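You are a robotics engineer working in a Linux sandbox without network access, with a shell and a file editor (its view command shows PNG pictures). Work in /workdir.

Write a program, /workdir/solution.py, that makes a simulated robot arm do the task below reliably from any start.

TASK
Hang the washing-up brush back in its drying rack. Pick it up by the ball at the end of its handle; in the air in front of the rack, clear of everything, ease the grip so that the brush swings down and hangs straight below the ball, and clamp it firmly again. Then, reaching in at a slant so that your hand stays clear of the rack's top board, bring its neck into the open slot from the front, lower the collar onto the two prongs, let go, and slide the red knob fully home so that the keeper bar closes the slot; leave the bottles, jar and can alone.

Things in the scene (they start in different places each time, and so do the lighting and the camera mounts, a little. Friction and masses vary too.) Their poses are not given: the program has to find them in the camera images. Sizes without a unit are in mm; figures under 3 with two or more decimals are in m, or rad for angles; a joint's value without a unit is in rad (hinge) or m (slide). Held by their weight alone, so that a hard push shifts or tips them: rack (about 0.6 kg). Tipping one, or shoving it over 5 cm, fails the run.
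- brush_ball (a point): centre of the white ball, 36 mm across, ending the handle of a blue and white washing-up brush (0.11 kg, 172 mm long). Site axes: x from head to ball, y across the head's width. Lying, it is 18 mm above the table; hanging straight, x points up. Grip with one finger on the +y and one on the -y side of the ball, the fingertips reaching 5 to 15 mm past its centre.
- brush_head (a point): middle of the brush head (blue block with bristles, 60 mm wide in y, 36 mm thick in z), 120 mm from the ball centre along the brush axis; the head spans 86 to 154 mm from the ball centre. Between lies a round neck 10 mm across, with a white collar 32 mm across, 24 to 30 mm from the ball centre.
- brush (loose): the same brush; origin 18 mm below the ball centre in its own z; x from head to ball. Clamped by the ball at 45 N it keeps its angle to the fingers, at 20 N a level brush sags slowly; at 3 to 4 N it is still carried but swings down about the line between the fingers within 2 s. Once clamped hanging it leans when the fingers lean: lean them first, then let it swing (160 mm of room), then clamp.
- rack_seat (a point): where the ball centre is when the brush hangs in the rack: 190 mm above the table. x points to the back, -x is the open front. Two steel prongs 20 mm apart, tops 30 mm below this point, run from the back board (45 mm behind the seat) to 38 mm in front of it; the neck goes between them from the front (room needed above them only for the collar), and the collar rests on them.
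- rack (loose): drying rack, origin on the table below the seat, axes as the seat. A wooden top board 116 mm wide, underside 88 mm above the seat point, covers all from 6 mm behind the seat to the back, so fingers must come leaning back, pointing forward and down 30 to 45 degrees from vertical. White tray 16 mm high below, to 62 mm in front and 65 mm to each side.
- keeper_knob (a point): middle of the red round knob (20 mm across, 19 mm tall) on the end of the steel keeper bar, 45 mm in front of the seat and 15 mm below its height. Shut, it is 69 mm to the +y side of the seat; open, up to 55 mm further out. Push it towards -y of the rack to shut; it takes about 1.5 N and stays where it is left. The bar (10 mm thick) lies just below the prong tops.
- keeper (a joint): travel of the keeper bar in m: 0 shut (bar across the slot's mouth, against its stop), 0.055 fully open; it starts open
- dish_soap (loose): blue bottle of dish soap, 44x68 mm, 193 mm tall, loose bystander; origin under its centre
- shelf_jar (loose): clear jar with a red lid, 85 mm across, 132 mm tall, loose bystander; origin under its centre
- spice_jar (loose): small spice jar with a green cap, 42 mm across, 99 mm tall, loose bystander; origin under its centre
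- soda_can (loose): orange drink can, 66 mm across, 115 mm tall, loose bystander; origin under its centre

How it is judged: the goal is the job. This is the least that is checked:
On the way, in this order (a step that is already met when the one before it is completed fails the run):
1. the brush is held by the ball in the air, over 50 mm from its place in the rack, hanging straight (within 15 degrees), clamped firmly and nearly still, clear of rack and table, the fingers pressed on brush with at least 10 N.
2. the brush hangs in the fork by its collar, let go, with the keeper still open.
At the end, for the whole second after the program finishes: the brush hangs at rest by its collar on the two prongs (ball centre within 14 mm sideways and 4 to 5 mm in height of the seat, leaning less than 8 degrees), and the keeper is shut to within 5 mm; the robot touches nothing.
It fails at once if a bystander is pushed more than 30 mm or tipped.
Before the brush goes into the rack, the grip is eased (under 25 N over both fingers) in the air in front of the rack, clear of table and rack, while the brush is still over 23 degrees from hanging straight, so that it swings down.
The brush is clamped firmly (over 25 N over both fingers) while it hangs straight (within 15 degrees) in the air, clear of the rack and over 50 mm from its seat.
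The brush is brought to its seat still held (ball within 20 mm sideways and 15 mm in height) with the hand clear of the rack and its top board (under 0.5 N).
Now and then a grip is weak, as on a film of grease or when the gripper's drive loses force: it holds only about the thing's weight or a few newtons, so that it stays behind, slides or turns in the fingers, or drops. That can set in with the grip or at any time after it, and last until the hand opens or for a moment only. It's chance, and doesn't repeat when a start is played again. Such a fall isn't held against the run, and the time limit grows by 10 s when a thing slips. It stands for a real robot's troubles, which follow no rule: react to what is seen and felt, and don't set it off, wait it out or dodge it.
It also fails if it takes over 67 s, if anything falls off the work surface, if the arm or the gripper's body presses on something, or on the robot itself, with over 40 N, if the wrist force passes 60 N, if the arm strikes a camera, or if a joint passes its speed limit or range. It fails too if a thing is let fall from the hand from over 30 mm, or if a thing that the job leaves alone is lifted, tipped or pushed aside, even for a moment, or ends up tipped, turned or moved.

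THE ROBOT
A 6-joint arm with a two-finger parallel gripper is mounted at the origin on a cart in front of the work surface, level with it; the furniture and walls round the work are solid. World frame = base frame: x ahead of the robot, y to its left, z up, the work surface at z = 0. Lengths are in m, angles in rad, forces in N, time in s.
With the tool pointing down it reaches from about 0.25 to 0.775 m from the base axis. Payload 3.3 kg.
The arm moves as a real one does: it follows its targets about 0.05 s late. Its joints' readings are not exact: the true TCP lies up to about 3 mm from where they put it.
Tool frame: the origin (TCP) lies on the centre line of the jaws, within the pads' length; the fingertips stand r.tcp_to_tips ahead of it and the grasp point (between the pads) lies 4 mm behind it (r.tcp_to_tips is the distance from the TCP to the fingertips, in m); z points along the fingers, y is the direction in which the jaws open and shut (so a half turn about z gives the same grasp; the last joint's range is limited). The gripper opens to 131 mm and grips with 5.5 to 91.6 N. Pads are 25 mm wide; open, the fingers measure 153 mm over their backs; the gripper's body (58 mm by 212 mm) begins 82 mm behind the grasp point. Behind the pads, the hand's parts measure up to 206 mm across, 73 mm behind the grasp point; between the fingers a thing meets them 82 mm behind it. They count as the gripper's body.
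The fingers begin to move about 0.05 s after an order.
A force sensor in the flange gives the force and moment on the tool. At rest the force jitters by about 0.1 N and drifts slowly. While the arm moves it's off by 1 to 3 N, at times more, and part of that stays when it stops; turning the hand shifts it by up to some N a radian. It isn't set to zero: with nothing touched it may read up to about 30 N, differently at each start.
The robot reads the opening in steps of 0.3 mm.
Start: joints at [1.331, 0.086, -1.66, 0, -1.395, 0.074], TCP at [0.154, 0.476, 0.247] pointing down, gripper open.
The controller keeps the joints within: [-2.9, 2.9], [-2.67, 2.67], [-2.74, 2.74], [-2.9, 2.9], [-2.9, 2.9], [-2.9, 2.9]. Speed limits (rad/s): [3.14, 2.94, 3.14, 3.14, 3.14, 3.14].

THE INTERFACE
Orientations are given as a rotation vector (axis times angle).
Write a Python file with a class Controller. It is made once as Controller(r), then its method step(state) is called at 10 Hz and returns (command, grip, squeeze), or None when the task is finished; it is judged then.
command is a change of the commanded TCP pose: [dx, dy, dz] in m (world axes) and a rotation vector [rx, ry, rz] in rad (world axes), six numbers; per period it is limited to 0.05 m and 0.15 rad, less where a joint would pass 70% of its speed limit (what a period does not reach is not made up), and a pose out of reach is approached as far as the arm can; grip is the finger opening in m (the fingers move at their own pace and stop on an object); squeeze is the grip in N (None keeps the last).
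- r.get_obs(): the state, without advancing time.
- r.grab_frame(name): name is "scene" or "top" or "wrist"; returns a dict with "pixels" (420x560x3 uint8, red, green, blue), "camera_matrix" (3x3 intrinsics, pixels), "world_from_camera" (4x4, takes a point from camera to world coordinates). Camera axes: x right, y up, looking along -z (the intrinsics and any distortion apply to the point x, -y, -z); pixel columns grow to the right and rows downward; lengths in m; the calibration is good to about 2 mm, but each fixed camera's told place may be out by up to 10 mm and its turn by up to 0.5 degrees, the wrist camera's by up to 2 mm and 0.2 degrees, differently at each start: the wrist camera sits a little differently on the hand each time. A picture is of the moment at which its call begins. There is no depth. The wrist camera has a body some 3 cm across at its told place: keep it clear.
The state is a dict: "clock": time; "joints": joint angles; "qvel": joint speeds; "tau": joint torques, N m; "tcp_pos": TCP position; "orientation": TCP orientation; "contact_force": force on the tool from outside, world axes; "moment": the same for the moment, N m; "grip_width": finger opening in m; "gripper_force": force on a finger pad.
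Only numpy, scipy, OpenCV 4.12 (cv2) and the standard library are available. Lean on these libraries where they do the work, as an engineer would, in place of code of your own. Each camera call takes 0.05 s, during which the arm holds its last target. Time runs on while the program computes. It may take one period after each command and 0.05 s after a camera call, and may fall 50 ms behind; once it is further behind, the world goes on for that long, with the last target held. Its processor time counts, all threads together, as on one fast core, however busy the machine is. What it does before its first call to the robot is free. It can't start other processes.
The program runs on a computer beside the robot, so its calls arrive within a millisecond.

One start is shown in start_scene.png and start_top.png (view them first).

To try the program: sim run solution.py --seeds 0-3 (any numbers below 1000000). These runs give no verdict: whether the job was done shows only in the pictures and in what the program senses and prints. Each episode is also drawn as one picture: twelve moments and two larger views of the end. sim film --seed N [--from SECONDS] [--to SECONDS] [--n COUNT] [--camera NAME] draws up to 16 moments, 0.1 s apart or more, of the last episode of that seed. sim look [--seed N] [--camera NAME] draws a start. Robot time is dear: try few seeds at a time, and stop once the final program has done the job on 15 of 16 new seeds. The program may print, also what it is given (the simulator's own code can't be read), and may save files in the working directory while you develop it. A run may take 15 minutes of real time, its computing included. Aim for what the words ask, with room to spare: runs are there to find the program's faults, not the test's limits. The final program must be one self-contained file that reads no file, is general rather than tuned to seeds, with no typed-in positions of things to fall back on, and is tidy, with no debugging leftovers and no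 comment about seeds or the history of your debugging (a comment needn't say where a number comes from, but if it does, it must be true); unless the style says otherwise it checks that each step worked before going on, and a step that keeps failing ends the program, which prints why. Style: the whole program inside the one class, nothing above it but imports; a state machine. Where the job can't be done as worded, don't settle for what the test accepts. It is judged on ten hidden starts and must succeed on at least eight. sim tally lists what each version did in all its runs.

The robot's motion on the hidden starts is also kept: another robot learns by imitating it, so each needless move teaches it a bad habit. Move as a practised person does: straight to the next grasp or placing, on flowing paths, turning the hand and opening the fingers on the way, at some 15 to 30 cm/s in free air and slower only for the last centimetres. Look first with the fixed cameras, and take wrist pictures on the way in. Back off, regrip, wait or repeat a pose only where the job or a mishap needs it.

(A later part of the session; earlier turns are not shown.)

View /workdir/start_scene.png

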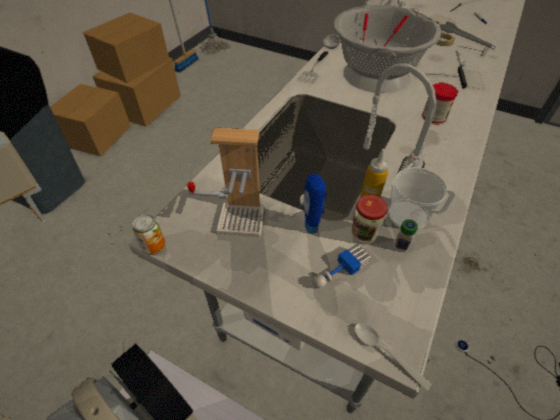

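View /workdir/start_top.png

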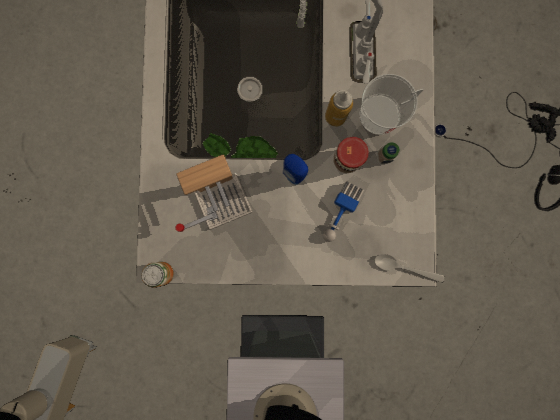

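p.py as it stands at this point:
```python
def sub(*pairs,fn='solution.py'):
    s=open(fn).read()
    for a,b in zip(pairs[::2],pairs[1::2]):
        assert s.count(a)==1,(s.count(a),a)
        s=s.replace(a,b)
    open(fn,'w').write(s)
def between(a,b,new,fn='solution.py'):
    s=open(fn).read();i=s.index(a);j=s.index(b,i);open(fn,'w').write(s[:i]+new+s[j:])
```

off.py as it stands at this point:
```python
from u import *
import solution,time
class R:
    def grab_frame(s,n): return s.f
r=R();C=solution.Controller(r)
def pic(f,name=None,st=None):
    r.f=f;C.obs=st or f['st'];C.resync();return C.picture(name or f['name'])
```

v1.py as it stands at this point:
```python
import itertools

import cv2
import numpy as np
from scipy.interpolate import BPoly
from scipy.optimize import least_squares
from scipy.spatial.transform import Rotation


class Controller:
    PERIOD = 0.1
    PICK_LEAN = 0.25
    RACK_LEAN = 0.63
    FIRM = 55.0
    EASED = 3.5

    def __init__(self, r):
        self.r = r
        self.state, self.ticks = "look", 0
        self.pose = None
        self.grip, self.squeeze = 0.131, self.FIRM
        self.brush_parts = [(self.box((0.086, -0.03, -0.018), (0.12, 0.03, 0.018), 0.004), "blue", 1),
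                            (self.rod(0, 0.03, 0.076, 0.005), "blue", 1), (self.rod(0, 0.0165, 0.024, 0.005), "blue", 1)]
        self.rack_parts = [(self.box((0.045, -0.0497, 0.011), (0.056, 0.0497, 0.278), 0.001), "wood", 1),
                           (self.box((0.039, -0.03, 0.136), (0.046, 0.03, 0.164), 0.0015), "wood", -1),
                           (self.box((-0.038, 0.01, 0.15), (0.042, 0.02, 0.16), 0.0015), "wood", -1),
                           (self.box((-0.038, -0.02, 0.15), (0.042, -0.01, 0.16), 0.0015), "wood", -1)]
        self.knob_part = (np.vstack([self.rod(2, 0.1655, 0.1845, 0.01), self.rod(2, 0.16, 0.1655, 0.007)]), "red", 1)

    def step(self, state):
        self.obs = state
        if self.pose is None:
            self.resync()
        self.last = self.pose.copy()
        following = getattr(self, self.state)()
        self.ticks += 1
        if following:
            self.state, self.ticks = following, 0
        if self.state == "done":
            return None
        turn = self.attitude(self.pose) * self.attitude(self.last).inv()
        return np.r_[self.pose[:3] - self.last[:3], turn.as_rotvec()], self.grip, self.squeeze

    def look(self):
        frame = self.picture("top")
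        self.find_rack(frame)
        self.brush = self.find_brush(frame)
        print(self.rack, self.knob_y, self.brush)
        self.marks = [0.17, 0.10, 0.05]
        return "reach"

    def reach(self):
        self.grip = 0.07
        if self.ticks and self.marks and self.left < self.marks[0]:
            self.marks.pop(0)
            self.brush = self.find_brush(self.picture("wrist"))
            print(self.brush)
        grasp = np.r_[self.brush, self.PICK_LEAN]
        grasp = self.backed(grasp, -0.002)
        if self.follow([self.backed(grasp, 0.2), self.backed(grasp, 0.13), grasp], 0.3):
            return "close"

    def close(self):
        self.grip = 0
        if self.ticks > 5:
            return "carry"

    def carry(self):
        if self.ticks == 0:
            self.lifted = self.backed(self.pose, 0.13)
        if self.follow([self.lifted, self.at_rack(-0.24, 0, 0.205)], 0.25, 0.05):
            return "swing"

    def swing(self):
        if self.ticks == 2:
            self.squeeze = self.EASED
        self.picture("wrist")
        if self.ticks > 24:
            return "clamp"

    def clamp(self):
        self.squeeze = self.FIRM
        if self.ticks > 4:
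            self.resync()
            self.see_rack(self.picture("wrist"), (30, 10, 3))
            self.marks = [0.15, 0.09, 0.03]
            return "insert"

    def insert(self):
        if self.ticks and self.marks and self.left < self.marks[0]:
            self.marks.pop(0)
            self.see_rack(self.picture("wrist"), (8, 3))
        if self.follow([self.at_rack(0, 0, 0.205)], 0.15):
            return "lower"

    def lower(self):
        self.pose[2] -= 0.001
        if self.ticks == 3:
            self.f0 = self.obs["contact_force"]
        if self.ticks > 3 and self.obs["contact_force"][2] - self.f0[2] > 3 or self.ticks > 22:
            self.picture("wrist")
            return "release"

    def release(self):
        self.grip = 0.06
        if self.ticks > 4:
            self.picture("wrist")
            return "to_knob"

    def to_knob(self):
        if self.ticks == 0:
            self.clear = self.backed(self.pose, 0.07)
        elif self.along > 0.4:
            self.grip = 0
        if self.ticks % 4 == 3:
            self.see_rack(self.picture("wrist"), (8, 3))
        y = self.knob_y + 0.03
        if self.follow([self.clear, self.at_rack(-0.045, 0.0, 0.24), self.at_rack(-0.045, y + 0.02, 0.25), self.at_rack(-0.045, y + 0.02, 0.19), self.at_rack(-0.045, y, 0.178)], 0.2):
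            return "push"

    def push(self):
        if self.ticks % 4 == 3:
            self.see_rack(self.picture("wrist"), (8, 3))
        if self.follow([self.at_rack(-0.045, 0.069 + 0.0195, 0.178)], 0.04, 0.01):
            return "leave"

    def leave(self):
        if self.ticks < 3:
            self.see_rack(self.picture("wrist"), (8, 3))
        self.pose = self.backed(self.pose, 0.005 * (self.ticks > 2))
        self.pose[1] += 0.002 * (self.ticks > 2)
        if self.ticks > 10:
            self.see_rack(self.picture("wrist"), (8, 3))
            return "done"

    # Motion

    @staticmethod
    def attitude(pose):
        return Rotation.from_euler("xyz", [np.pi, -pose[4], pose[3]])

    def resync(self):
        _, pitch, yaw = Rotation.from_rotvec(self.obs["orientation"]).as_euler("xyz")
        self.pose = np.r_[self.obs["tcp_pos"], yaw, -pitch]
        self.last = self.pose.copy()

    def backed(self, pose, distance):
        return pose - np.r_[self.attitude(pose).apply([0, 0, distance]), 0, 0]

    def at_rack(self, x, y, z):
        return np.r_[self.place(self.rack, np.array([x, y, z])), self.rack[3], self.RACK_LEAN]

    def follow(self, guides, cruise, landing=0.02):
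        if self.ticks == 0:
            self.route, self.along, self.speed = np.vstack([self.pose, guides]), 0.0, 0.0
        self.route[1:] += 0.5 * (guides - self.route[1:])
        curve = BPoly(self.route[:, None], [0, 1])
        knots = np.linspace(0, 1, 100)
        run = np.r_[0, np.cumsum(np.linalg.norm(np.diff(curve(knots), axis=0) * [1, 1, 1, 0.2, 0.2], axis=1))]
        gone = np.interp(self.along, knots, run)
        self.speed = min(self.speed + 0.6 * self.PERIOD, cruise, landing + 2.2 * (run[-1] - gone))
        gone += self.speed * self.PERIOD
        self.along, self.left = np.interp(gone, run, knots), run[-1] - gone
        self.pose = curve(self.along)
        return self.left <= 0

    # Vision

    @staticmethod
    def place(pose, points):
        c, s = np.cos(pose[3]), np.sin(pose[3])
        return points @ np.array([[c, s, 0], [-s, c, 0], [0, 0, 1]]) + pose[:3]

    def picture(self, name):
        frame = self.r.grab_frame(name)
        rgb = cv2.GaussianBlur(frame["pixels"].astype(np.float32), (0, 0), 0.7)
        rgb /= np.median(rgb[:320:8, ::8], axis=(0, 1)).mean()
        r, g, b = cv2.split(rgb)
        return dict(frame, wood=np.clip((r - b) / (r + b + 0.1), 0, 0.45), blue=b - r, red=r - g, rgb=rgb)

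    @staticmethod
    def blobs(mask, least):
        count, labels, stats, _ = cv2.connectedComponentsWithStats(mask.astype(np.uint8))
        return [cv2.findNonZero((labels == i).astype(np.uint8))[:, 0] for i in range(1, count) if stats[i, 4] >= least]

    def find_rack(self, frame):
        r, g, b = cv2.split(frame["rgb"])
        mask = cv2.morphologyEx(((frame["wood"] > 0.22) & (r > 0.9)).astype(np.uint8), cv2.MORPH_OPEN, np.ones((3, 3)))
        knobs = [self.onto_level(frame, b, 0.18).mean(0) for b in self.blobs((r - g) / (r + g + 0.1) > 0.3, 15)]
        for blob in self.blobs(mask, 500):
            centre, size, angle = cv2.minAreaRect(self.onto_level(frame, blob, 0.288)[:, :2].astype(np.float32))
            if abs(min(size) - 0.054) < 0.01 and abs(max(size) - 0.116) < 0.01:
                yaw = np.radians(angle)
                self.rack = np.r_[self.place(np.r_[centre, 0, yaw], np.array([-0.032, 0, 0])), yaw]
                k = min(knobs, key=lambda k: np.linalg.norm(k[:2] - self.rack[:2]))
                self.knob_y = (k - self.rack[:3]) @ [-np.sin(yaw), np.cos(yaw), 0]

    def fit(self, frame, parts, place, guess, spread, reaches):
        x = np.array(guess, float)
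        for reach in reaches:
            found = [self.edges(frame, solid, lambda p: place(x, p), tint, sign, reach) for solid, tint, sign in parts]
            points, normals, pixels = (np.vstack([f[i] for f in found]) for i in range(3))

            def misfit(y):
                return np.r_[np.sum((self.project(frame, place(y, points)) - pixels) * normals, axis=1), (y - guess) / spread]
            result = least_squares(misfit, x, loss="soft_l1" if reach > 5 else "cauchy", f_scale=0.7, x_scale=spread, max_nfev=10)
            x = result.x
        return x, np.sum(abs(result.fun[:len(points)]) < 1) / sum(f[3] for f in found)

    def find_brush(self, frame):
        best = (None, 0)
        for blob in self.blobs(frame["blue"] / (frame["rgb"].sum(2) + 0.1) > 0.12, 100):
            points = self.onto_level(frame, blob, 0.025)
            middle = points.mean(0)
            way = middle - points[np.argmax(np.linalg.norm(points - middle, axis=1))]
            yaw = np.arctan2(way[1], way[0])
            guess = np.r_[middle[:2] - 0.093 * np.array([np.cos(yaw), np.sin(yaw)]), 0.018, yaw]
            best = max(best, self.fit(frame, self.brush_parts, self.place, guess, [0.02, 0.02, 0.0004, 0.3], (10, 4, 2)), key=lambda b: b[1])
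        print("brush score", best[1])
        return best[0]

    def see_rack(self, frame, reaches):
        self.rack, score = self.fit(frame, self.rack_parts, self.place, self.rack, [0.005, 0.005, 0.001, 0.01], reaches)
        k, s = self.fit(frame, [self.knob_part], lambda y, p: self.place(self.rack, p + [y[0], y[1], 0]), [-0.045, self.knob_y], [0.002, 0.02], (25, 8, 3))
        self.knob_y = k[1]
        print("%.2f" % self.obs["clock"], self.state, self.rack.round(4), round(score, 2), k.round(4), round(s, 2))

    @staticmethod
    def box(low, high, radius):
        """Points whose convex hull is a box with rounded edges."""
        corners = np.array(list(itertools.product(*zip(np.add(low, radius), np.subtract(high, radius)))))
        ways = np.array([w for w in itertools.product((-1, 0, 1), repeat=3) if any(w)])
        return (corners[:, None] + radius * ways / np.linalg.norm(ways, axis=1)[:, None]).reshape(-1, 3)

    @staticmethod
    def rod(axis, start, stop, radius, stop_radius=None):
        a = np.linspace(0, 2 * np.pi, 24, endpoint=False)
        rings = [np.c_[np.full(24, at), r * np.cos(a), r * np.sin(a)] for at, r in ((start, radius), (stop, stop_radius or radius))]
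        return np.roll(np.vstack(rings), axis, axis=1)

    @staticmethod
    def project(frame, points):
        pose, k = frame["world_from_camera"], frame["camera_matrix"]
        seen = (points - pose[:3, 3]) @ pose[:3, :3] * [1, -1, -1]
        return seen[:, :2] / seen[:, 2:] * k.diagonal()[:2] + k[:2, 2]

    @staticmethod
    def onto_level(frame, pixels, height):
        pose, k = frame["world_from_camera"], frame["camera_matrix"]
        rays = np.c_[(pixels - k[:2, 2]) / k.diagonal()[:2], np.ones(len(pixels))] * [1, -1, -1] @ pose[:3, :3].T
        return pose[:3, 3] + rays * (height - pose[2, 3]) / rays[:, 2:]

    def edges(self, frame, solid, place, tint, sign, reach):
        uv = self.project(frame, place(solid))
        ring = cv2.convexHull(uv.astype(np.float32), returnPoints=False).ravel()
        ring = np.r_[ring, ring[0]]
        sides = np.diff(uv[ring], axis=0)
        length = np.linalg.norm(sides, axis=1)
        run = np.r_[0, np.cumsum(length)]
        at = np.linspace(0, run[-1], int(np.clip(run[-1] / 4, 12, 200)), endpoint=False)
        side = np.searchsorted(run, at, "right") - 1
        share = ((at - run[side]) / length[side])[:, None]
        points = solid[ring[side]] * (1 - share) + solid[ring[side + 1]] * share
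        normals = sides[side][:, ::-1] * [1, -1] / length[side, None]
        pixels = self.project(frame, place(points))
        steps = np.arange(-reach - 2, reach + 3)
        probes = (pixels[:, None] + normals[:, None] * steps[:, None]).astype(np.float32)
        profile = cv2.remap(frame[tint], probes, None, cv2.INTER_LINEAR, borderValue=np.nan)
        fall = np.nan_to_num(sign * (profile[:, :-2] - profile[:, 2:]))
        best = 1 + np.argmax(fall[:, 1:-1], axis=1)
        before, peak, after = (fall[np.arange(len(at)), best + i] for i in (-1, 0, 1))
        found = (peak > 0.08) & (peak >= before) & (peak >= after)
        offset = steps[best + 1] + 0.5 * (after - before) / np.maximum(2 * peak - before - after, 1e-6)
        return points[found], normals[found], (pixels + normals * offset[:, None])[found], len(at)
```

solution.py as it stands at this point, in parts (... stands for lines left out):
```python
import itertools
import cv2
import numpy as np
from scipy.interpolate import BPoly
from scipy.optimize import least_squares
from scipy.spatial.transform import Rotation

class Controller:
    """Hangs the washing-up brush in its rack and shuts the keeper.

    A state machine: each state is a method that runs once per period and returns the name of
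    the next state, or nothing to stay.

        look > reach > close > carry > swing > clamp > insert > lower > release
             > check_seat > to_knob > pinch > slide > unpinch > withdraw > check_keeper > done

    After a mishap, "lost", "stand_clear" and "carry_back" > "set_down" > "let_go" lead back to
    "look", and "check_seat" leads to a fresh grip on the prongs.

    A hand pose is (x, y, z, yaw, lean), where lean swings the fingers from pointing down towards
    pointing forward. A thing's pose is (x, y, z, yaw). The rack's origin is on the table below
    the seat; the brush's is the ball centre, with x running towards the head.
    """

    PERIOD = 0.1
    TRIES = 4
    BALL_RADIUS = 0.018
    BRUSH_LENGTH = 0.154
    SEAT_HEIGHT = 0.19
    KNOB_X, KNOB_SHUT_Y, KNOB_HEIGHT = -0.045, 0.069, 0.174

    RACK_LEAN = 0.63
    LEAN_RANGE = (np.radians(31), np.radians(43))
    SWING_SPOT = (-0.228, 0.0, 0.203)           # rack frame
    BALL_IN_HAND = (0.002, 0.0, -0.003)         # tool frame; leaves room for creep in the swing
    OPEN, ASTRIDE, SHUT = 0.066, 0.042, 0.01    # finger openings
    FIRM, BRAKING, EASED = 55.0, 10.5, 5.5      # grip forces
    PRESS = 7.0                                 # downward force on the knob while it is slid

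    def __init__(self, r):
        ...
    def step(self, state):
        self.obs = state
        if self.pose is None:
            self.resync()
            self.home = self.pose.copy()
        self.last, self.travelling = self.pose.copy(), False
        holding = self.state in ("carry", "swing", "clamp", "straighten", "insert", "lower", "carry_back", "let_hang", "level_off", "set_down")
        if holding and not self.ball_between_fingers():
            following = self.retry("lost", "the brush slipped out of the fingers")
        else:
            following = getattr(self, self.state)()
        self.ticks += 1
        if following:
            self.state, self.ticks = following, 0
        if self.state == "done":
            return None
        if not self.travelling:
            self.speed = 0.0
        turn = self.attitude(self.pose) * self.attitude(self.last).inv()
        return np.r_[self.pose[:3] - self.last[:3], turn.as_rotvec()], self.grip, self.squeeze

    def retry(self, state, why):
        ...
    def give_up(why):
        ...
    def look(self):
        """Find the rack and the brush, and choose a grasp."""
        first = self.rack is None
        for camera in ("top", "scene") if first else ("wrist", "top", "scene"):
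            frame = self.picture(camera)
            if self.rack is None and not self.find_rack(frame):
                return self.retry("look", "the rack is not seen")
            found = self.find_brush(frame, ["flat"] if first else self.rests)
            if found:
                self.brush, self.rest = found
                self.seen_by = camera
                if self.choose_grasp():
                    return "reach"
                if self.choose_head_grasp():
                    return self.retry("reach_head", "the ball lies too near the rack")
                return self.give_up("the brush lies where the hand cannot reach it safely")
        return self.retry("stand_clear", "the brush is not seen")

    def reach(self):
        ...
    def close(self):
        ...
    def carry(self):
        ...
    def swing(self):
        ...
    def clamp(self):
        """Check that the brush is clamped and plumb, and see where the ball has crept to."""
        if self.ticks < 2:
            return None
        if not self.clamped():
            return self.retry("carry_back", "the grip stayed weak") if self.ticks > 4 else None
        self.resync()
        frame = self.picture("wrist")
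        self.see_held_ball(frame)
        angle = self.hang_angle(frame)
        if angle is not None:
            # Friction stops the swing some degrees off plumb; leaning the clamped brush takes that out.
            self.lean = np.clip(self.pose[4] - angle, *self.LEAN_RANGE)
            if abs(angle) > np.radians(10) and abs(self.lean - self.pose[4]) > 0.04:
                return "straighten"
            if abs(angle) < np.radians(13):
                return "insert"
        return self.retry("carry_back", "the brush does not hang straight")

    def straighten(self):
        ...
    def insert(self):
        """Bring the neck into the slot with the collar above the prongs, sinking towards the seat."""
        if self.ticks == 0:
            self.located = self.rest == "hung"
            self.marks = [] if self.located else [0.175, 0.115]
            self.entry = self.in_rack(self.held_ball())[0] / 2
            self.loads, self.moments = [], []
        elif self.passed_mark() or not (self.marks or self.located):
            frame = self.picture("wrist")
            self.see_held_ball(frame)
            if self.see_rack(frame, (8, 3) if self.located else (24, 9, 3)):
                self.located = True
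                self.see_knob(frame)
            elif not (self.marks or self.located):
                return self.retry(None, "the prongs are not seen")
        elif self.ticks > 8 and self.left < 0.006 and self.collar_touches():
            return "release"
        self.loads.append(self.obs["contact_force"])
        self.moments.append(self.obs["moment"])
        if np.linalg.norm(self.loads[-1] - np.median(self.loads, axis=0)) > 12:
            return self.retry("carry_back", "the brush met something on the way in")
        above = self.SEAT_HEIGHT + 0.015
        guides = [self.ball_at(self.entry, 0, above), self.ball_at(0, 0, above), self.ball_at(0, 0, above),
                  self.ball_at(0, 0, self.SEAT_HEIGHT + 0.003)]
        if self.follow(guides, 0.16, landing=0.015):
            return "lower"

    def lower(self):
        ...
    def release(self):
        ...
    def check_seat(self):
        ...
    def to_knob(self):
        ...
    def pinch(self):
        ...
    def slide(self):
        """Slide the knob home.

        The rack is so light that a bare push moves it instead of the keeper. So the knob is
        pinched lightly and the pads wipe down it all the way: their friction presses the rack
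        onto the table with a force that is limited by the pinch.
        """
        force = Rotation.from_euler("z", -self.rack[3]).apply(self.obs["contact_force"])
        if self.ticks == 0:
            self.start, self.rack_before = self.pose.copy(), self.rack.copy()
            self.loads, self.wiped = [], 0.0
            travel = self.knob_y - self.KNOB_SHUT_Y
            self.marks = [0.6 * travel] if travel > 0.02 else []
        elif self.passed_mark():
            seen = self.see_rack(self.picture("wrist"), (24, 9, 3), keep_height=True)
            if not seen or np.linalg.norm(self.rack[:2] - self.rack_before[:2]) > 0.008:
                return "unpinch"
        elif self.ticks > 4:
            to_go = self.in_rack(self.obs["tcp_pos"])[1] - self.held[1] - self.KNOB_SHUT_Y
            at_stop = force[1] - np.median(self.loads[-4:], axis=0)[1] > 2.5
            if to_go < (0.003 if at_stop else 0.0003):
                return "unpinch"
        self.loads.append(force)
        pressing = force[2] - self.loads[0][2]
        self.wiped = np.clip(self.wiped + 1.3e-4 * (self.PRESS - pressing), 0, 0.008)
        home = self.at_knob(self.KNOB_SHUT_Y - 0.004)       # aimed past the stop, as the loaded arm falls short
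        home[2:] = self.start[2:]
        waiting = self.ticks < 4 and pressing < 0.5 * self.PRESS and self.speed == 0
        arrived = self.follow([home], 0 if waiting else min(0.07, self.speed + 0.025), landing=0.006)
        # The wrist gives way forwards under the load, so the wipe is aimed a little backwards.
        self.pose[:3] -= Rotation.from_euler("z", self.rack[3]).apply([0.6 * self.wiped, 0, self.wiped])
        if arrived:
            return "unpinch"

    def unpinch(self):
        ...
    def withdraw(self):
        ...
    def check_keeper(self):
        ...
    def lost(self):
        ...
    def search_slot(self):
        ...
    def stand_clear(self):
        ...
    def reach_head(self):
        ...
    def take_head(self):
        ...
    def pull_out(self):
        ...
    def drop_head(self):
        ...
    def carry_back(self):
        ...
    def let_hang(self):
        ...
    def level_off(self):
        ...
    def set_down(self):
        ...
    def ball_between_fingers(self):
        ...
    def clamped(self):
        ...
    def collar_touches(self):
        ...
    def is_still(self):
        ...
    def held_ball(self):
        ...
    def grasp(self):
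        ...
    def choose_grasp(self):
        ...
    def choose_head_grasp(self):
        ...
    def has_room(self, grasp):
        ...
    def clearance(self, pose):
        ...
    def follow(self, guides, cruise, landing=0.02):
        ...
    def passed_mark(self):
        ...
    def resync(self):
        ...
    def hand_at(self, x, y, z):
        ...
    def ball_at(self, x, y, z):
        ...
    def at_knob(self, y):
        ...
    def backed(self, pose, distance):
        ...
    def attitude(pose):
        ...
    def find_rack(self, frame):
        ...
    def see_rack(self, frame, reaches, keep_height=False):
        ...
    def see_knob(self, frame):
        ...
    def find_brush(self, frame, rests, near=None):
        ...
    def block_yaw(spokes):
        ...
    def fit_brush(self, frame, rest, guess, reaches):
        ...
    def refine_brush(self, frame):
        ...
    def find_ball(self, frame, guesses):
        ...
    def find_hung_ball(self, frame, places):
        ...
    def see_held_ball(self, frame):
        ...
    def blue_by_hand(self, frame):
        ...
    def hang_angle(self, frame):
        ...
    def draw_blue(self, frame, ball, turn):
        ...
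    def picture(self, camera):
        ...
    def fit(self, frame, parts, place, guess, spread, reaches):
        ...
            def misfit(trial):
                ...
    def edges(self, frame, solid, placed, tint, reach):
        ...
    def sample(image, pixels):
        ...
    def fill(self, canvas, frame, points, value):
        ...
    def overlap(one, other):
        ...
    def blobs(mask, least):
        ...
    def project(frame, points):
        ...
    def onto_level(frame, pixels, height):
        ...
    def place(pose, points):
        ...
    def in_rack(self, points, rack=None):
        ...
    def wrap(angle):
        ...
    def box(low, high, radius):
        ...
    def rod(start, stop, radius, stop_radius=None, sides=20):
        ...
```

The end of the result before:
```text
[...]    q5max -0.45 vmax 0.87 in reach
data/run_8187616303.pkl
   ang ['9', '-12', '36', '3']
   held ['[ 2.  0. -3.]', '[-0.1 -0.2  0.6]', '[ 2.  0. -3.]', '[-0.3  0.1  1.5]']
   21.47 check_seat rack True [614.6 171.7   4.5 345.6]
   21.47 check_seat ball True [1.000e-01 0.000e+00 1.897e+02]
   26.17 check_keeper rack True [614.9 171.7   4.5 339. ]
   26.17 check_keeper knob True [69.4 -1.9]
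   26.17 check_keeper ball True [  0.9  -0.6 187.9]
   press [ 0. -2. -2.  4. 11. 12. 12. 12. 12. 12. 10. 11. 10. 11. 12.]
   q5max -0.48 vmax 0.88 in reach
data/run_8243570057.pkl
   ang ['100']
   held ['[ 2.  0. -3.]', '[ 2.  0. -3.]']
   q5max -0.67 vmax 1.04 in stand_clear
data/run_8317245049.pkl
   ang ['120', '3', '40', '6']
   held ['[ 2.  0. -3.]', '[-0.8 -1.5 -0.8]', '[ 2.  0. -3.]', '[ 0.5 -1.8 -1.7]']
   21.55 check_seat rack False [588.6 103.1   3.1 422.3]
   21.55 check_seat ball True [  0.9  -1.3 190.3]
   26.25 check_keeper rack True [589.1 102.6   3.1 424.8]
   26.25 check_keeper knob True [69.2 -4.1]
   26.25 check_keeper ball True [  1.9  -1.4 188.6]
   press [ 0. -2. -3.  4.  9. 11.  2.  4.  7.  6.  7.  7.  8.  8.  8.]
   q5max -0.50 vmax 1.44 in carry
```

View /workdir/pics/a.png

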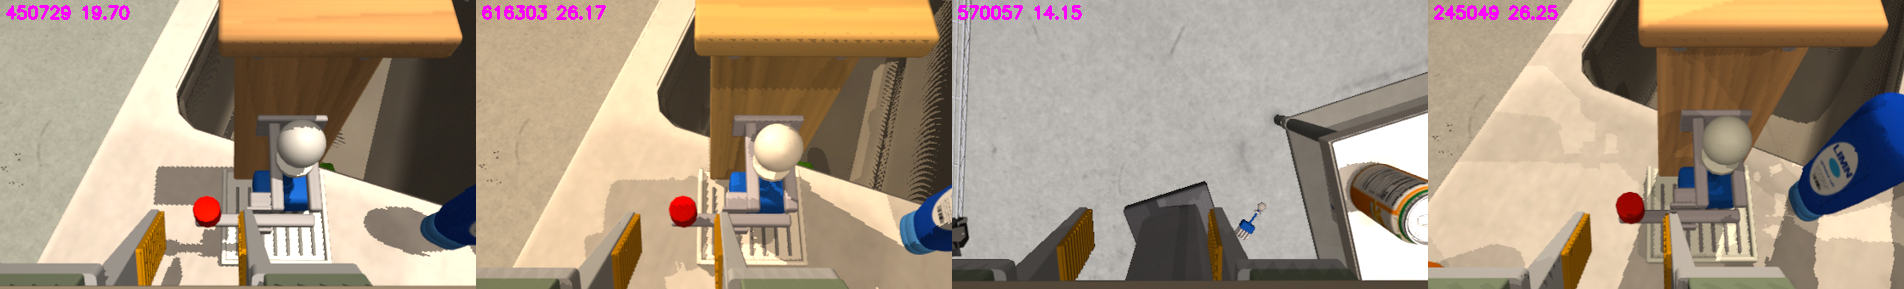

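```bash
cd /workdir; python3 - <<'E'
from p import *
sub('SWING_SPOT = (-0.228, 0.0, 0.203)           # rack frame','SWING_SPOT = (-0.21, -0.045, 0.192)         # rack frame; to the side where the keeper leaves room',
'''            self.entry = self.in_rack(self.held_ball())[0] / 2
''','''            self.entry = self.in_rack(self.held_ball())[0]
''','''        guides = [self.ball_at(self.entry, 0, above), self.ball_at(0, 0, above), self.ball_at(0, 0, above),
                  self.ball_at(0, 0, self.SEAT_HEIGHT + 0.003)]
''','''        guides = [self.ball_at(share * self.entry, 0, above) for share in (0.8, 0.55, 0, 0)]
        guides.append(self.ball_at(0, 0, self.SEAT_HEIGHT + 0.003))
''','''        if self.ticks < 2:
            return None
        if not self.clamped():
            return self.retry("carry_back", "the grip stayed weak") if self.ticks > 4''','''        if self.ticks < 3:
            return None
        if not self.clamped():
            return self.retry("carry_back", "the grip stayed weak") if self.ticks > 4''',
'self.wiped + 1.3e-4 * (self.PRESS - pressing), 0','self.wiped + min(1.3e-4 * (self.PRESS - pressing), 0.0008), 0','waiting = self.ticks < 4','waiting = self.ticks < 5',
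'''                return self.retry("look", "the rack is not seen")
''','''                continue
''','''        return self.retry("stand_clear", "the brush is not seen")''','''        if self.rack is None:
            return self.retry("look", "the rack is not seen")
        return self.retry("stand_clear", "the brush is not seen")''')
between('        look > reach','    A hand pose is','''        look > reach > close > carry > swing > clamp (> straighten > clamp) > insert > lower
             > release > check_seat > to_knob > pinch > slide > unpinch > withdraw > check_keeper

    After a mishap:
        dropped             lost (> stand_clear) > look
        caught by prongs    search_slot > reach > close > insert
        ball under rack     reach_head > take_head > pull_out > drop_head > stand_clear > look
        badly held          carry_back > let_hang > level_off > set_down > lost > look

''')
sub('''        holding = self.state in ("carry", "swing", "clamp", "straighten", "insert", "lower", "carry_back", "let_hang", "level_off", "set_down")
        if holding and''','''        if self.state in self.HOLDING and''','''    TRIES = 4
''','''    TRIES = 4
    HOLDING = ("carry", "swing", "clamp", "straighten", "insert", "lower",
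               "carry_back", "let_hang", "level_off", "set_down")
''')
E
python3 - <<'E'
from off import *
for i in range(20):
    d=load(i);C.rack=None;C.find_rack(pic(d['top'],'top',d['state']));a=C.rack;C.rack=None;ok=C.find_rack(pic(d['scene'],'scene',d['state']));print(ok and ((C.rack-a)*1000).round(),end=';')
E
sed -n 1,440p solution.py
```

```text
[-5. -4.  0. 24.];[  7. -12.   0. -12.];[-16.   3.   0.  -4.];[-4.  5.  0. 60.];[ -3.   1.   0. -19.];[ 2. -1.  0. 40.];[10. 11.  0.  8.];[ -9.  -2.   0. -23.];[-11.   1.   0.  35.];[ 4.  2.  0. -6.];[ 3.  1.  0. 40.];False;[ -2. -10.   0.   1.];[-10.  -5.   0.   8.];[ 0. -3.  0. 19.];[ -5. -12.   0.  -9.];[12.  2.  0. 24.];[ 4.  6.  0. 29.];[ -2. -11.   0. -25.];[-22. -11.   0.   1.];import itertools

import cv2
import numpy as np
from scipy.interpolate import BPoly
from scipy.optimize import least_squares
from scipy.spatial.transform import Rotation


class Controller:
    """Hangs the washing-up brush in its rack and shuts the keeper.

    A state machine: each state is a method that runs once per period and returns the name of
    the next state, or nothing to stay.

        look > reach > close > carry > swing > clamp (> straighten > clamp) > insert > lower
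             > release > check_seat > to_knob > pinch > slide > unpinch > withdraw > check_keeper

    After a mishap:
        dropped             lost (> stand_clear) > look
        caught by prongs    search_slot > reach > close > insert
        ball under rack     reach_head > take_head > pull_out > drop_head > stand_clear > look
        badly held          carry_back > let_hang > level_off > set_down > lost > look

    A hand pose is (x, y, z, yaw, lean), where lean swings the fingers from pointing down towards
    pointing forward. A thing's pose is (x, y, z, yaw). The rack's origin is on the table below
    the seat; the brush's is the ball centre, with x running towards the head.
    """

    PERIOD = 0.1
    TRIES = 4
    HOLDING = ("carry", "swing", "clamp", "straighten", "insert", "lower",
               "carry_back", "let_hang", "level_off", "set_down")

    BALL_RADIUS = 0.018
    BRUSH_LENGTH = 0.154
    SEAT_HEIGHT = 0.19
    KNOB_X, KNOB_SHUT_Y, KNOB_HEIGHT = -0.045, 0.069, 0.174

    RACK_LEAN = 0.63
    LEAN_RANGE = (np.radians(31), np.radians(43))
    SWING_SPOT = (-0.21, -0.045, 0.192)         # rack frame; to the side where the keeper leaves room
    BALL_IN_HAND = (0.002, 0.0, -0.003)         # tool frame; leaves room for creep in the swing
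    OPEN, ASTRIDE, SHUT = 0.066, 0.042, 0.01    # finger openings
    FIRM, BRAKING, EASED = 55.0, 10.5, 5.5      # grip forces
    PRESS = 7.0                                 # downward force on the knob while it is slid

    def __init__(self, r):
        cv2.setNumThreads(1)
        self.r = r
        self.state, self.ticks = "look", 0
        self.failures = {}
        self.pose = self.home = self.rack = None
        self.speed, self.lean = 0.0, self.RACK_LEAN
        self.grip, self.squeeze = self.OPEN, self.FIRM
        self.top_error, self.table = None, 0.0

        # Convex solids, each with the colour map in which its outline shows.
        self.brush_blue = [(self.box((0.086, -0.0294, -0.018), (0.119, 0.0294, 0.018), 0.004), "blue"),
                           (self.rod(0.03, 0.076, 0.0047), "blue"),
                           (self.rod(0.0165, 0.024, 0.0047), "blue")]
        self.brush_cone = self.rod(0.076, 0.086, 0.005, 0.008)
        self.collar = self.rod(0.024, 0.03, 0.016)
        self.rack_parts = [(self.box((0.045, -0.0495, 0.0105), (0.056, 0.0495, 0.278), 0.001), "wood"),
                           (self.box((0.0055, -0.058, 0.278), (0.0585, 0.058, 0.292), 0.003), "wood"),
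                           (self.box((0.0385, -0.03, 0.1357), (0.046, 0.03, 0.163), 0.0015), "steel"),
                           (self.box((-0.038, 0.01, 0.15), (0.042, 0.02, 0.16), 0.0015), "steel"),
                           (self.box((-0.038, -0.02, 0.15), (0.042, -0.01, 0.16), 0.0015), "steel")]
        # The ways the brush can come to rest: its turn, and the ball's height.
        self.rests = {"flat": (Rotation.identity(), self.BALL_RADIUS),
                      "on edge": (Rotation.from_euler("xy", [np.pi / 2, -0.14]), self.BALL_RADIUS),
                      "upright": (Rotation.from_euler("y", np.pi / 2), self.BRUSH_LENGTH)}

    def step(self, state):
        self.obs = state
        if self.pose is None:
            self.resync()
            self.home = self.pose.copy()
        self.last, self.travelling = self.pose.copy(), False
        if self.state in self.HOLDING and not self.ball_between_fingers():
            following = self.retry("lost", "the brush slipped out of the fingers")
        else:
            following = getattr(self, self.state)()
        self.ticks += 1
        if following:
            self.state, self.ticks = following, 0
        if self.state == "done":
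            return None
        if not self.travelling:
            self.speed = 0.0
        turn = self.attitude(self.pose) * self.attitude(self.last).inv()
        return np.r_[self.pose[:3] - self.last[:3], turn.as_rotvec()], self.grip, self.squeeze

    def retry(self, state, why):
        """Go to the given state after a failed check, or end if that check keeps failing."""
        self.failures[why] = self.failures.get(why, 0) + 1
        if self.failures[why] >= self.TRIES:
            return self.give_up(f"{why} ({self.TRIES} times)")
        print(f"{self.obs['clock']:.1f} s: {why}")
        return state

    @staticmethod
    def give_up(why):
        print(f"Stopped: {why}")
        return "done"

    # ---------------------------------------------------------------- states of the job

    def look(self):
        """Find the rack and the brush, and choose a grasp."""
        first = self.rack is None
        for camera in ("top", "scene") if first else ("wrist", "top", "scene"):
            frame = self.picture(camera)
            if self.rack is None and not self.find_rack(frame):
                continue
            found = self.find_brush(frame, ["flat"] if first else self.rests)
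            if found:
                self.brush, self.rest = found
                self.seen_by = camera
                if self.choose_grasp():
                    return "reach"
                if self.choose_head_grasp():
                    return self.retry("reach_head", "the ball lies too near the rack")
                return self.give_up("the brush lies where the hand cannot reach it safely")
        if self.rack is None:
            return self.retry("look", "the rack is not seen")
        return self.retry("stand_clear", "the brush is not seen")

    def reach(self):
        """Sweep to the ball and come in along the fingers, correcting from wrist pictures."""
        if self.ticks == 0:
            self.grip, self.squeeze = self.OPEN, self.FIRM
            self.start = self.pose.copy()
            distance = np.linalg.norm(self.grasp()[:3] - self.pose[:3])
            self.arc = min(0.16, 0.7 * distance)
            self.start[2] = max(self.start[2], self.brush[2] + self.arc)
            self.marks = [mark for mark in (0.15, 0.06) if mark < distance or self.seen_by != "wrist"]
            if self.rest == "hung":
                self.marks = []
        elif self.passed_mark():
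            self.refine_brush(self.picture("wrist"))
            if not self.marks and self.seen_by != "wrist":
                return self.retry("look", "the brush is not where it was seen")
        grasp = self.grasp()
        if self.follow([self.start, self.backed(grasp, 1.3 * self.arc), self.backed(grasp, self.arc), grasp], 0.3):
            return "close"

    def close(self):
        self.grip = self.SHUT
        if self.clamped():
            self.held = np.array(self.BALL_IN_HAND)
            return "insert" if self.rest == "hung" else "carry"
        if self.ticks > 7:
            return self.retry("lost", "the fingers did not get a firm hold of the ball")

    def carry(self):
        """Lift the brush and bring it in front of the rack, leaning the fingers on the way."""
        if self.ticks == 0:
            self.lean = self.RACK_LEAN
            self.lifted = self.backed(self.pose, max(0.15 - self.pose[2], 0.04))
        if self.follow([self.lifted, self.ball_at(*self.SWING_SPOT)], 0.25, landing=0.04):
            return "swing"

    def swing(self):
        """Ease the grip, at first only so far that it brakes the swing, until the brush hangs still."""
        if self.ticks == 0:
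            angle = self.hang_angle(self.picture("wrist"))
            as_picked = self.head_behind if angle is None else angle > np.radians(30)
            if not (as_picked and self.clamped()):
                return self.retry("carry_back", "the brush turned in a weak grip")
            self.squeeze, self.glimpses = self.BRAKING, []
        elif self.ticks >= 9:
            self.squeeze = self.EASED
            if self.ticks >= 11 and self.is_still():
                self.squeeze = self.FIRM
                return "clamp"
            if self.ticks > 35:
                return self.retry("carry_back", "the brush did not come to rest")

    def clamp(self):
        """Check that the brush is clamped and plumb, and see where the ball has crept to."""
        if self.ticks < 3:
            return None
        if not self.clamped():
            return self.retry("carry_back", "the grip stayed weak") if self.ticks > 4 else None
        self.resync()
        frame = self.picture("wrist")
        self.see_held_ball(frame)
        angle = self.hang_angle(frame)
        if angle is not None:
            # Friction stops the swing some degrees off plumb; leaning the clamped brush takes that out.
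            self.lean = np.clip(self.pose[4] - angle, *self.LEAN_RANGE)
            if abs(angle) > np.radians(10) and abs(self.lean - self.pose[4]) > 0.04:
                return "straighten"
            if abs(angle) < np.radians(13):
                return "insert"
        return self.retry("carry_back", "the brush does not hang straight")

    def straighten(self):
        if self.follow([self.ball_at(*self.SWING_SPOT)], 0.15, landing=0.06):
            return "clamp"

    def insert(self):
        """Bring the neck into the slot with the collar above the prongs, sinking towards the seat."""
        if self.ticks == 0:
            self.located = self.rest == "hung"
            self.marks = [] if self.located else [0.175, 0.115]
            self.entry = self.in_rack(self.held_ball())[0]
            self.loads, self.moments = [], []
        elif self.passed_mark() or not (self.marks or self.located):
            frame = self.picture("wrist")
            self.see_held_ball(frame)
            if self.see_rack(frame, (8, 3) if self.located else (24, 9, 3)):
                self.located = True
                self.see_knob(frame)
            elif not (self.marks or self.located):
                return self.retry(None, "the prongs are not seen")
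        elif self.ticks > 8 and self.left < 0.006 and self.collar_touches():
            return "release"
        self.loads.append(self.obs["contact_force"])
        self.moments.append(self.obs["moment"])
        if np.linalg.norm(self.loads[-1] - np.median(self.loads, axis=0)) > 12:
            return self.retry("carry_back", "the brush met something on the way in")
        above = self.SEAT_HEIGHT + 0.015
        guides = [self.ball_at(share * self.entry, 0, above) for share in (0.8, 0.55, 0, 0)]
        guides.append(self.ball_at(0, 0, self.SEAT_HEIGHT + 0.003))
        if self.follow(guides, 0.16, landing=0.015):
            return "lower"

    def lower(self):
        """Sink until the prongs take the brush's weight."""
        if self.collar_touches() or self.in_rack(self.held_ball())[2] < self.SEAT_HEIGHT - 0.008:
            return "release"
        self.pose[2] -= 0.0012

    def release(self):
        self.grip = 0.058
        if self.ticks == 0:
            self.pose[2] = self.obs["tcp_pos"][2]
        if self.obs["grip_width"] > 0.05:
            return "check_seat"
        if self.ticks > 10:
            return self.give_up("the fingers do not open")

    def check_seat(self):
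        """With the fingers open round it, see whether the brush hangs at the seat."""
        frame = self.picture("wrist")
        self.see_rack(frame, (12, 5, 3), keep_height=True)
        ball = self.find_hung_ball(frame, [0])
        if ball is not None and np.linalg.norm(self.in_rack(ball)[:2]) < 0.008:
            return "to_knob"
        return self.retry("search_slot", "the brush is not seen at the seat")

    def to_knob(self):
        """Back off the ball, cross over to the knob and come down astride it."""
        if self.ticks == 0:
            self.lean = self.RACK_LEAN
            self.lifted = self.backed(self.pose, 0.055 * (self.in_rack(self.pose[:3])[1] < 0.03))
        elif self.left < 0.06:
            self.grip = self.ASTRIDE
        astride = self.at_knob(self.knob_y)
        above = self.backed(astride, 0.06)
        if self.follow([self.lifted, self.lifted, above, above, astride], 0.2):
            return "pinch"

    def pinch(self):
        self.grip, self.squeeze = self.SHUT, self.EASED
        if 0.016 < self.obs["grip_width"] < 0.023 and self.obs["gripper_force"] > 2:
            return "slide"
        if self.ticks > 7:
            print(f"{self.obs['clock']:.1f} s: the fingers missed the knob")
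            return "withdraw"

    def slide(self):
        """Slide the knob home.

        The rack is so light that a bare push moves it instead of the keeper. So the knob is
        pinched lightly and the pads wipe down it all the way: their friction presses the rack
        onto the table with a force that is limited by the pinch.
        """
        force = Rotation.from_euler("z", -self.rack[3]).apply(self.obs["contact_force"])
        if self.ticks == 0:
            self.start, self.rack_before = self.pose.copy(), self.rack.copy()
            self.loads, self.wiped = [], 0.0
            travel = self.knob_y - self.KNOB_SHUT_Y
            self.marks = [0.6 * travel] if travel > 0.02 else []
        elif self.passed_mark():
            seen = self.see_rack(self.picture("wrist"), (24, 9, 3), keep_height=True)
            if not seen or np.linalg.norm(self.rack[:2] - self.rack_before[:2]) > 0.008:
                return "unpinch"
        elif self.ticks > 4:
            to_go = self.in_rack(self.obs["tcp_pos"])[1] - self.held[1] - self.KNOB_SHUT_Y
            at_stop = force[1] - np.median(self.loads[-4:], axis=0)[1] > 2.5
            if to_go < (0.003 if at_stop else 0.0003):
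                return "unpinch"
        self.loads.append(force)
        pressing = force[2] - self.loads[0][2]
        self.wiped = np.clip(self.wiped + min(1.3e-4 * (self.PRESS - pressing), 0.0008), 0, 0.008)
        home = self.at_knob(self.KNOB_SHUT_Y - 0.004)       # aimed past the stop, as the loaded arm falls short
        home[2:] = self.start[2:]
        waiting = self.ticks < 5 and pressing < 0.5 * self.PRESS and self.speed == 0
        arrived = self.follow([home], 0 if waiting else min(0.07, self.speed + 0.025), landing=0.006)
        # The wrist gives way forwards under the load, so the wipe is aimed a little backwards.
        self.pose[:3] -= Rotation.from_euler("z", self.rack[3]).apply([0.6 * self.wiped, 0, self.wiped])
        if arrived:
            return "unpinch"

    def unpinch(self):
        if self.ticks > 0:
            self.grip = self.ASTRIDE
        if self.obs["grip_width"] > self.ASTRIDE - 0.01 or self.ticks > 10:
            return "withdraw"

    def withdraw(self):
        if self.ticks == 0:
            self.grip = self.ASTRIDE
            self.lifted = self.backed(self.pose, 0.05)
        if self.follow([self.lifted], 0.2, landing=0.05):
            return "check_keeper"

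    def check_keeper(self):
        frame = self.picture("wrist")
        if not (self.see_rack(frame, (24, 9, 3), keep_height=True) and self.see_knob(frame)):
            return self.retry("check_keeper", "the knob is not seen")
        if self.knob_y - self.KNOB_SHUT_Y > 0.0022:
            return self.retry("to_knob", "the keeper is not fully home")
        if self.find_hung_ball(frame, [0]) is None:
            return self.give_up("the keeper is shut, but the brush is not seen at its seat")
        print("The brush hangs in the rack and the keeper is shut.")
        return "done"

    # ---------------------------------------------------------------- states after a mishap

    def lost(self):
        """Open the hand and let the brush come to rest."""
        if self.ticks == 0:
            self.grip, self.glimpses = self.OPEN, []
        if self.ticks < 4 or not (self.is_still() or self.ticks > 16):
            return None
        x, y, z = self.in_rack(self.obs["tcp_pos"])
        return "search_slot" if x > -0.07 and abs(y) < 0.03 and z > self.SEAT_HEIGHT - 0.02 else "look"

    def search_slot(self):
        """Back off until the whole slot is in view, and take the brush again if the prongs caught it."""
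        self.grip = self.OPEN
        if not self.follow([self.hand_at(-0.05, 0, self.SEAT_HEIGHT + 0.03)], 0.15):
            return None
        frame = self.picture("wrist")
        self.see_rack(frame, (24, 9, 3), keep_height=True)
        ball = self.find_hung_ball(frame, np.arange(-0.04, 0.02, 0.012))
        if ball is None or abs(self.in_rack(ball)[2] - self.SEAT_HEIGHT) > 0.006:
            return "stand_clear"
        self.brush, self.rest, self.seen_by = np.r_[ball, self.rack[3]], "hung", "wrist"
        self.grasp_turn, self.grasp_lean = 0.0, self.lean
        return "reach"

    def stand_clear(self):
        """Give the cameras a free view: first back from the rack and up, then aside to the start."""
        if self.ticks == 0:
            self.grip = self.OPEN
            self.lifted = self.backed(self.pose, 0.08)
            lookout = self.hand_at(-0.27, -0.04, 0.28)
            lookout[4] = 0.3
            self.goal = self.home if self.failures.get("the brush is not seen", 0) > 1 else lookout
        if self.follow([self.lifted, self.goal], 0.3, landing=0.05):
            return "look"

    def reach_head(self):
        """Come down astride the head of a brush whose ball is out of reach."""
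        if self.ticks == 0:
            self.grip, self.squeeze = 0.1, self.FIRM
        if self.follow([self.backed(self.goal, 0.14), self.backed(self.goal, 0.1), self.goal], 0.25):
            return "take_head"

    def take_head(self):
        self.grip = self.SHUT
        if self.obs["gripper_force"] > 0.6 * self.FIRM and self.obs["grip_width"] > 0.03:
            return "pull_out"
        if self.ticks > 8:
            return self.retry("lost", "the fingers missed the brush's head")

    def pull_out(self):
        """Draw the brush away from the rack, low over the table, and lay it at the place it came from."""
        if self.ticks == 0:
            self.start = self.pose.copy()
        lift = np.array([0, 0, 0.018, 0, 0])
        back = np.r_[self.place(np.r_[0, 0, 0, self.rack[3]], np.array([-0.12, 0, 0])), 0, 0]
        goal = np.r_[self.free_spot - [0.06, 0], self.start[2] + 0.002, 0, self.start[4]]
        if self.follow([self.start + lift, self.start + back + lift, goal + lift, goal], 0.2):
            return "drop_head"

    def drop_head(self):
        self.grip = 0.1
        if self.obs["grip_width"] > 0.09 or self.ticks > 10:
            return "stand_clear"

    def carry_back(self):
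        """Take a badly held brush to the free place it came from, to stand it there for a new grip."""
        if self.ticks == 0:
            self.squeeze = self.FIRM
            self.lifted = self.ball_at(*self.SWING_SPOT)
            self.goal = np.r_[self.free_spot, self.BRUSH_LENGTH + 0.022, self.rack[3], 0.0]
        if self.follow([self.lifted, self.goal], 0.2, landing=0.03):
            return "let_hang"

    def let_hang(self):
        """Let the brush hang just above the table, and see how far off plumb it stops."""
        if self.ticks == 0:
            self.squeeze, self.glimpses = self.EASED, []
        elif self.is_still() or self.ticks > 20:
            self.squeeze = self.FIRM
            frame = self.picture("wrist")
            self.see_held_ball(frame)
            self.goal[4] -= np.clip(self.hang_angle(frame) or 0, -0.25, 0.25)
            self.goal[2] = self.table + self.BRUSH_LENGTH + 0.006 + self.obs["tcp_pos"][2] - self.held_ball()[2]
            return "level_off"

    def level_off(self):
        if self.follow([self.goal], 0.1):
            return "set_down"

    def set_down(self):
        """Stand the brush on its head."""
        if self.ticks == 0:
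            self.unloaded = self.obs["contact_force"][2]
        if self.obs["contact_force"][2] - self.unloaded > 2.5 or self.pose[2] < self.goal[2] - 0.014:
            return "lost"
        self.pose[2] -= 0.001

    # ---------------------------------------------------------------- the hand

    def ball_between_fingers(self):
        return 0.031 < self.obs["grip_width"] < 0.039

    def clamped(self):
        return self.ball_between_fingers() and self.obs["gripper_force"] > 0.6 * self.FIRM

    def collar_touches(self):
        """A push from below on the leaning hand shows far more clearly in the moment than in the force."""
        change = self.obs["moment"] - np.median(self.moments[-5:], axis=0)
```

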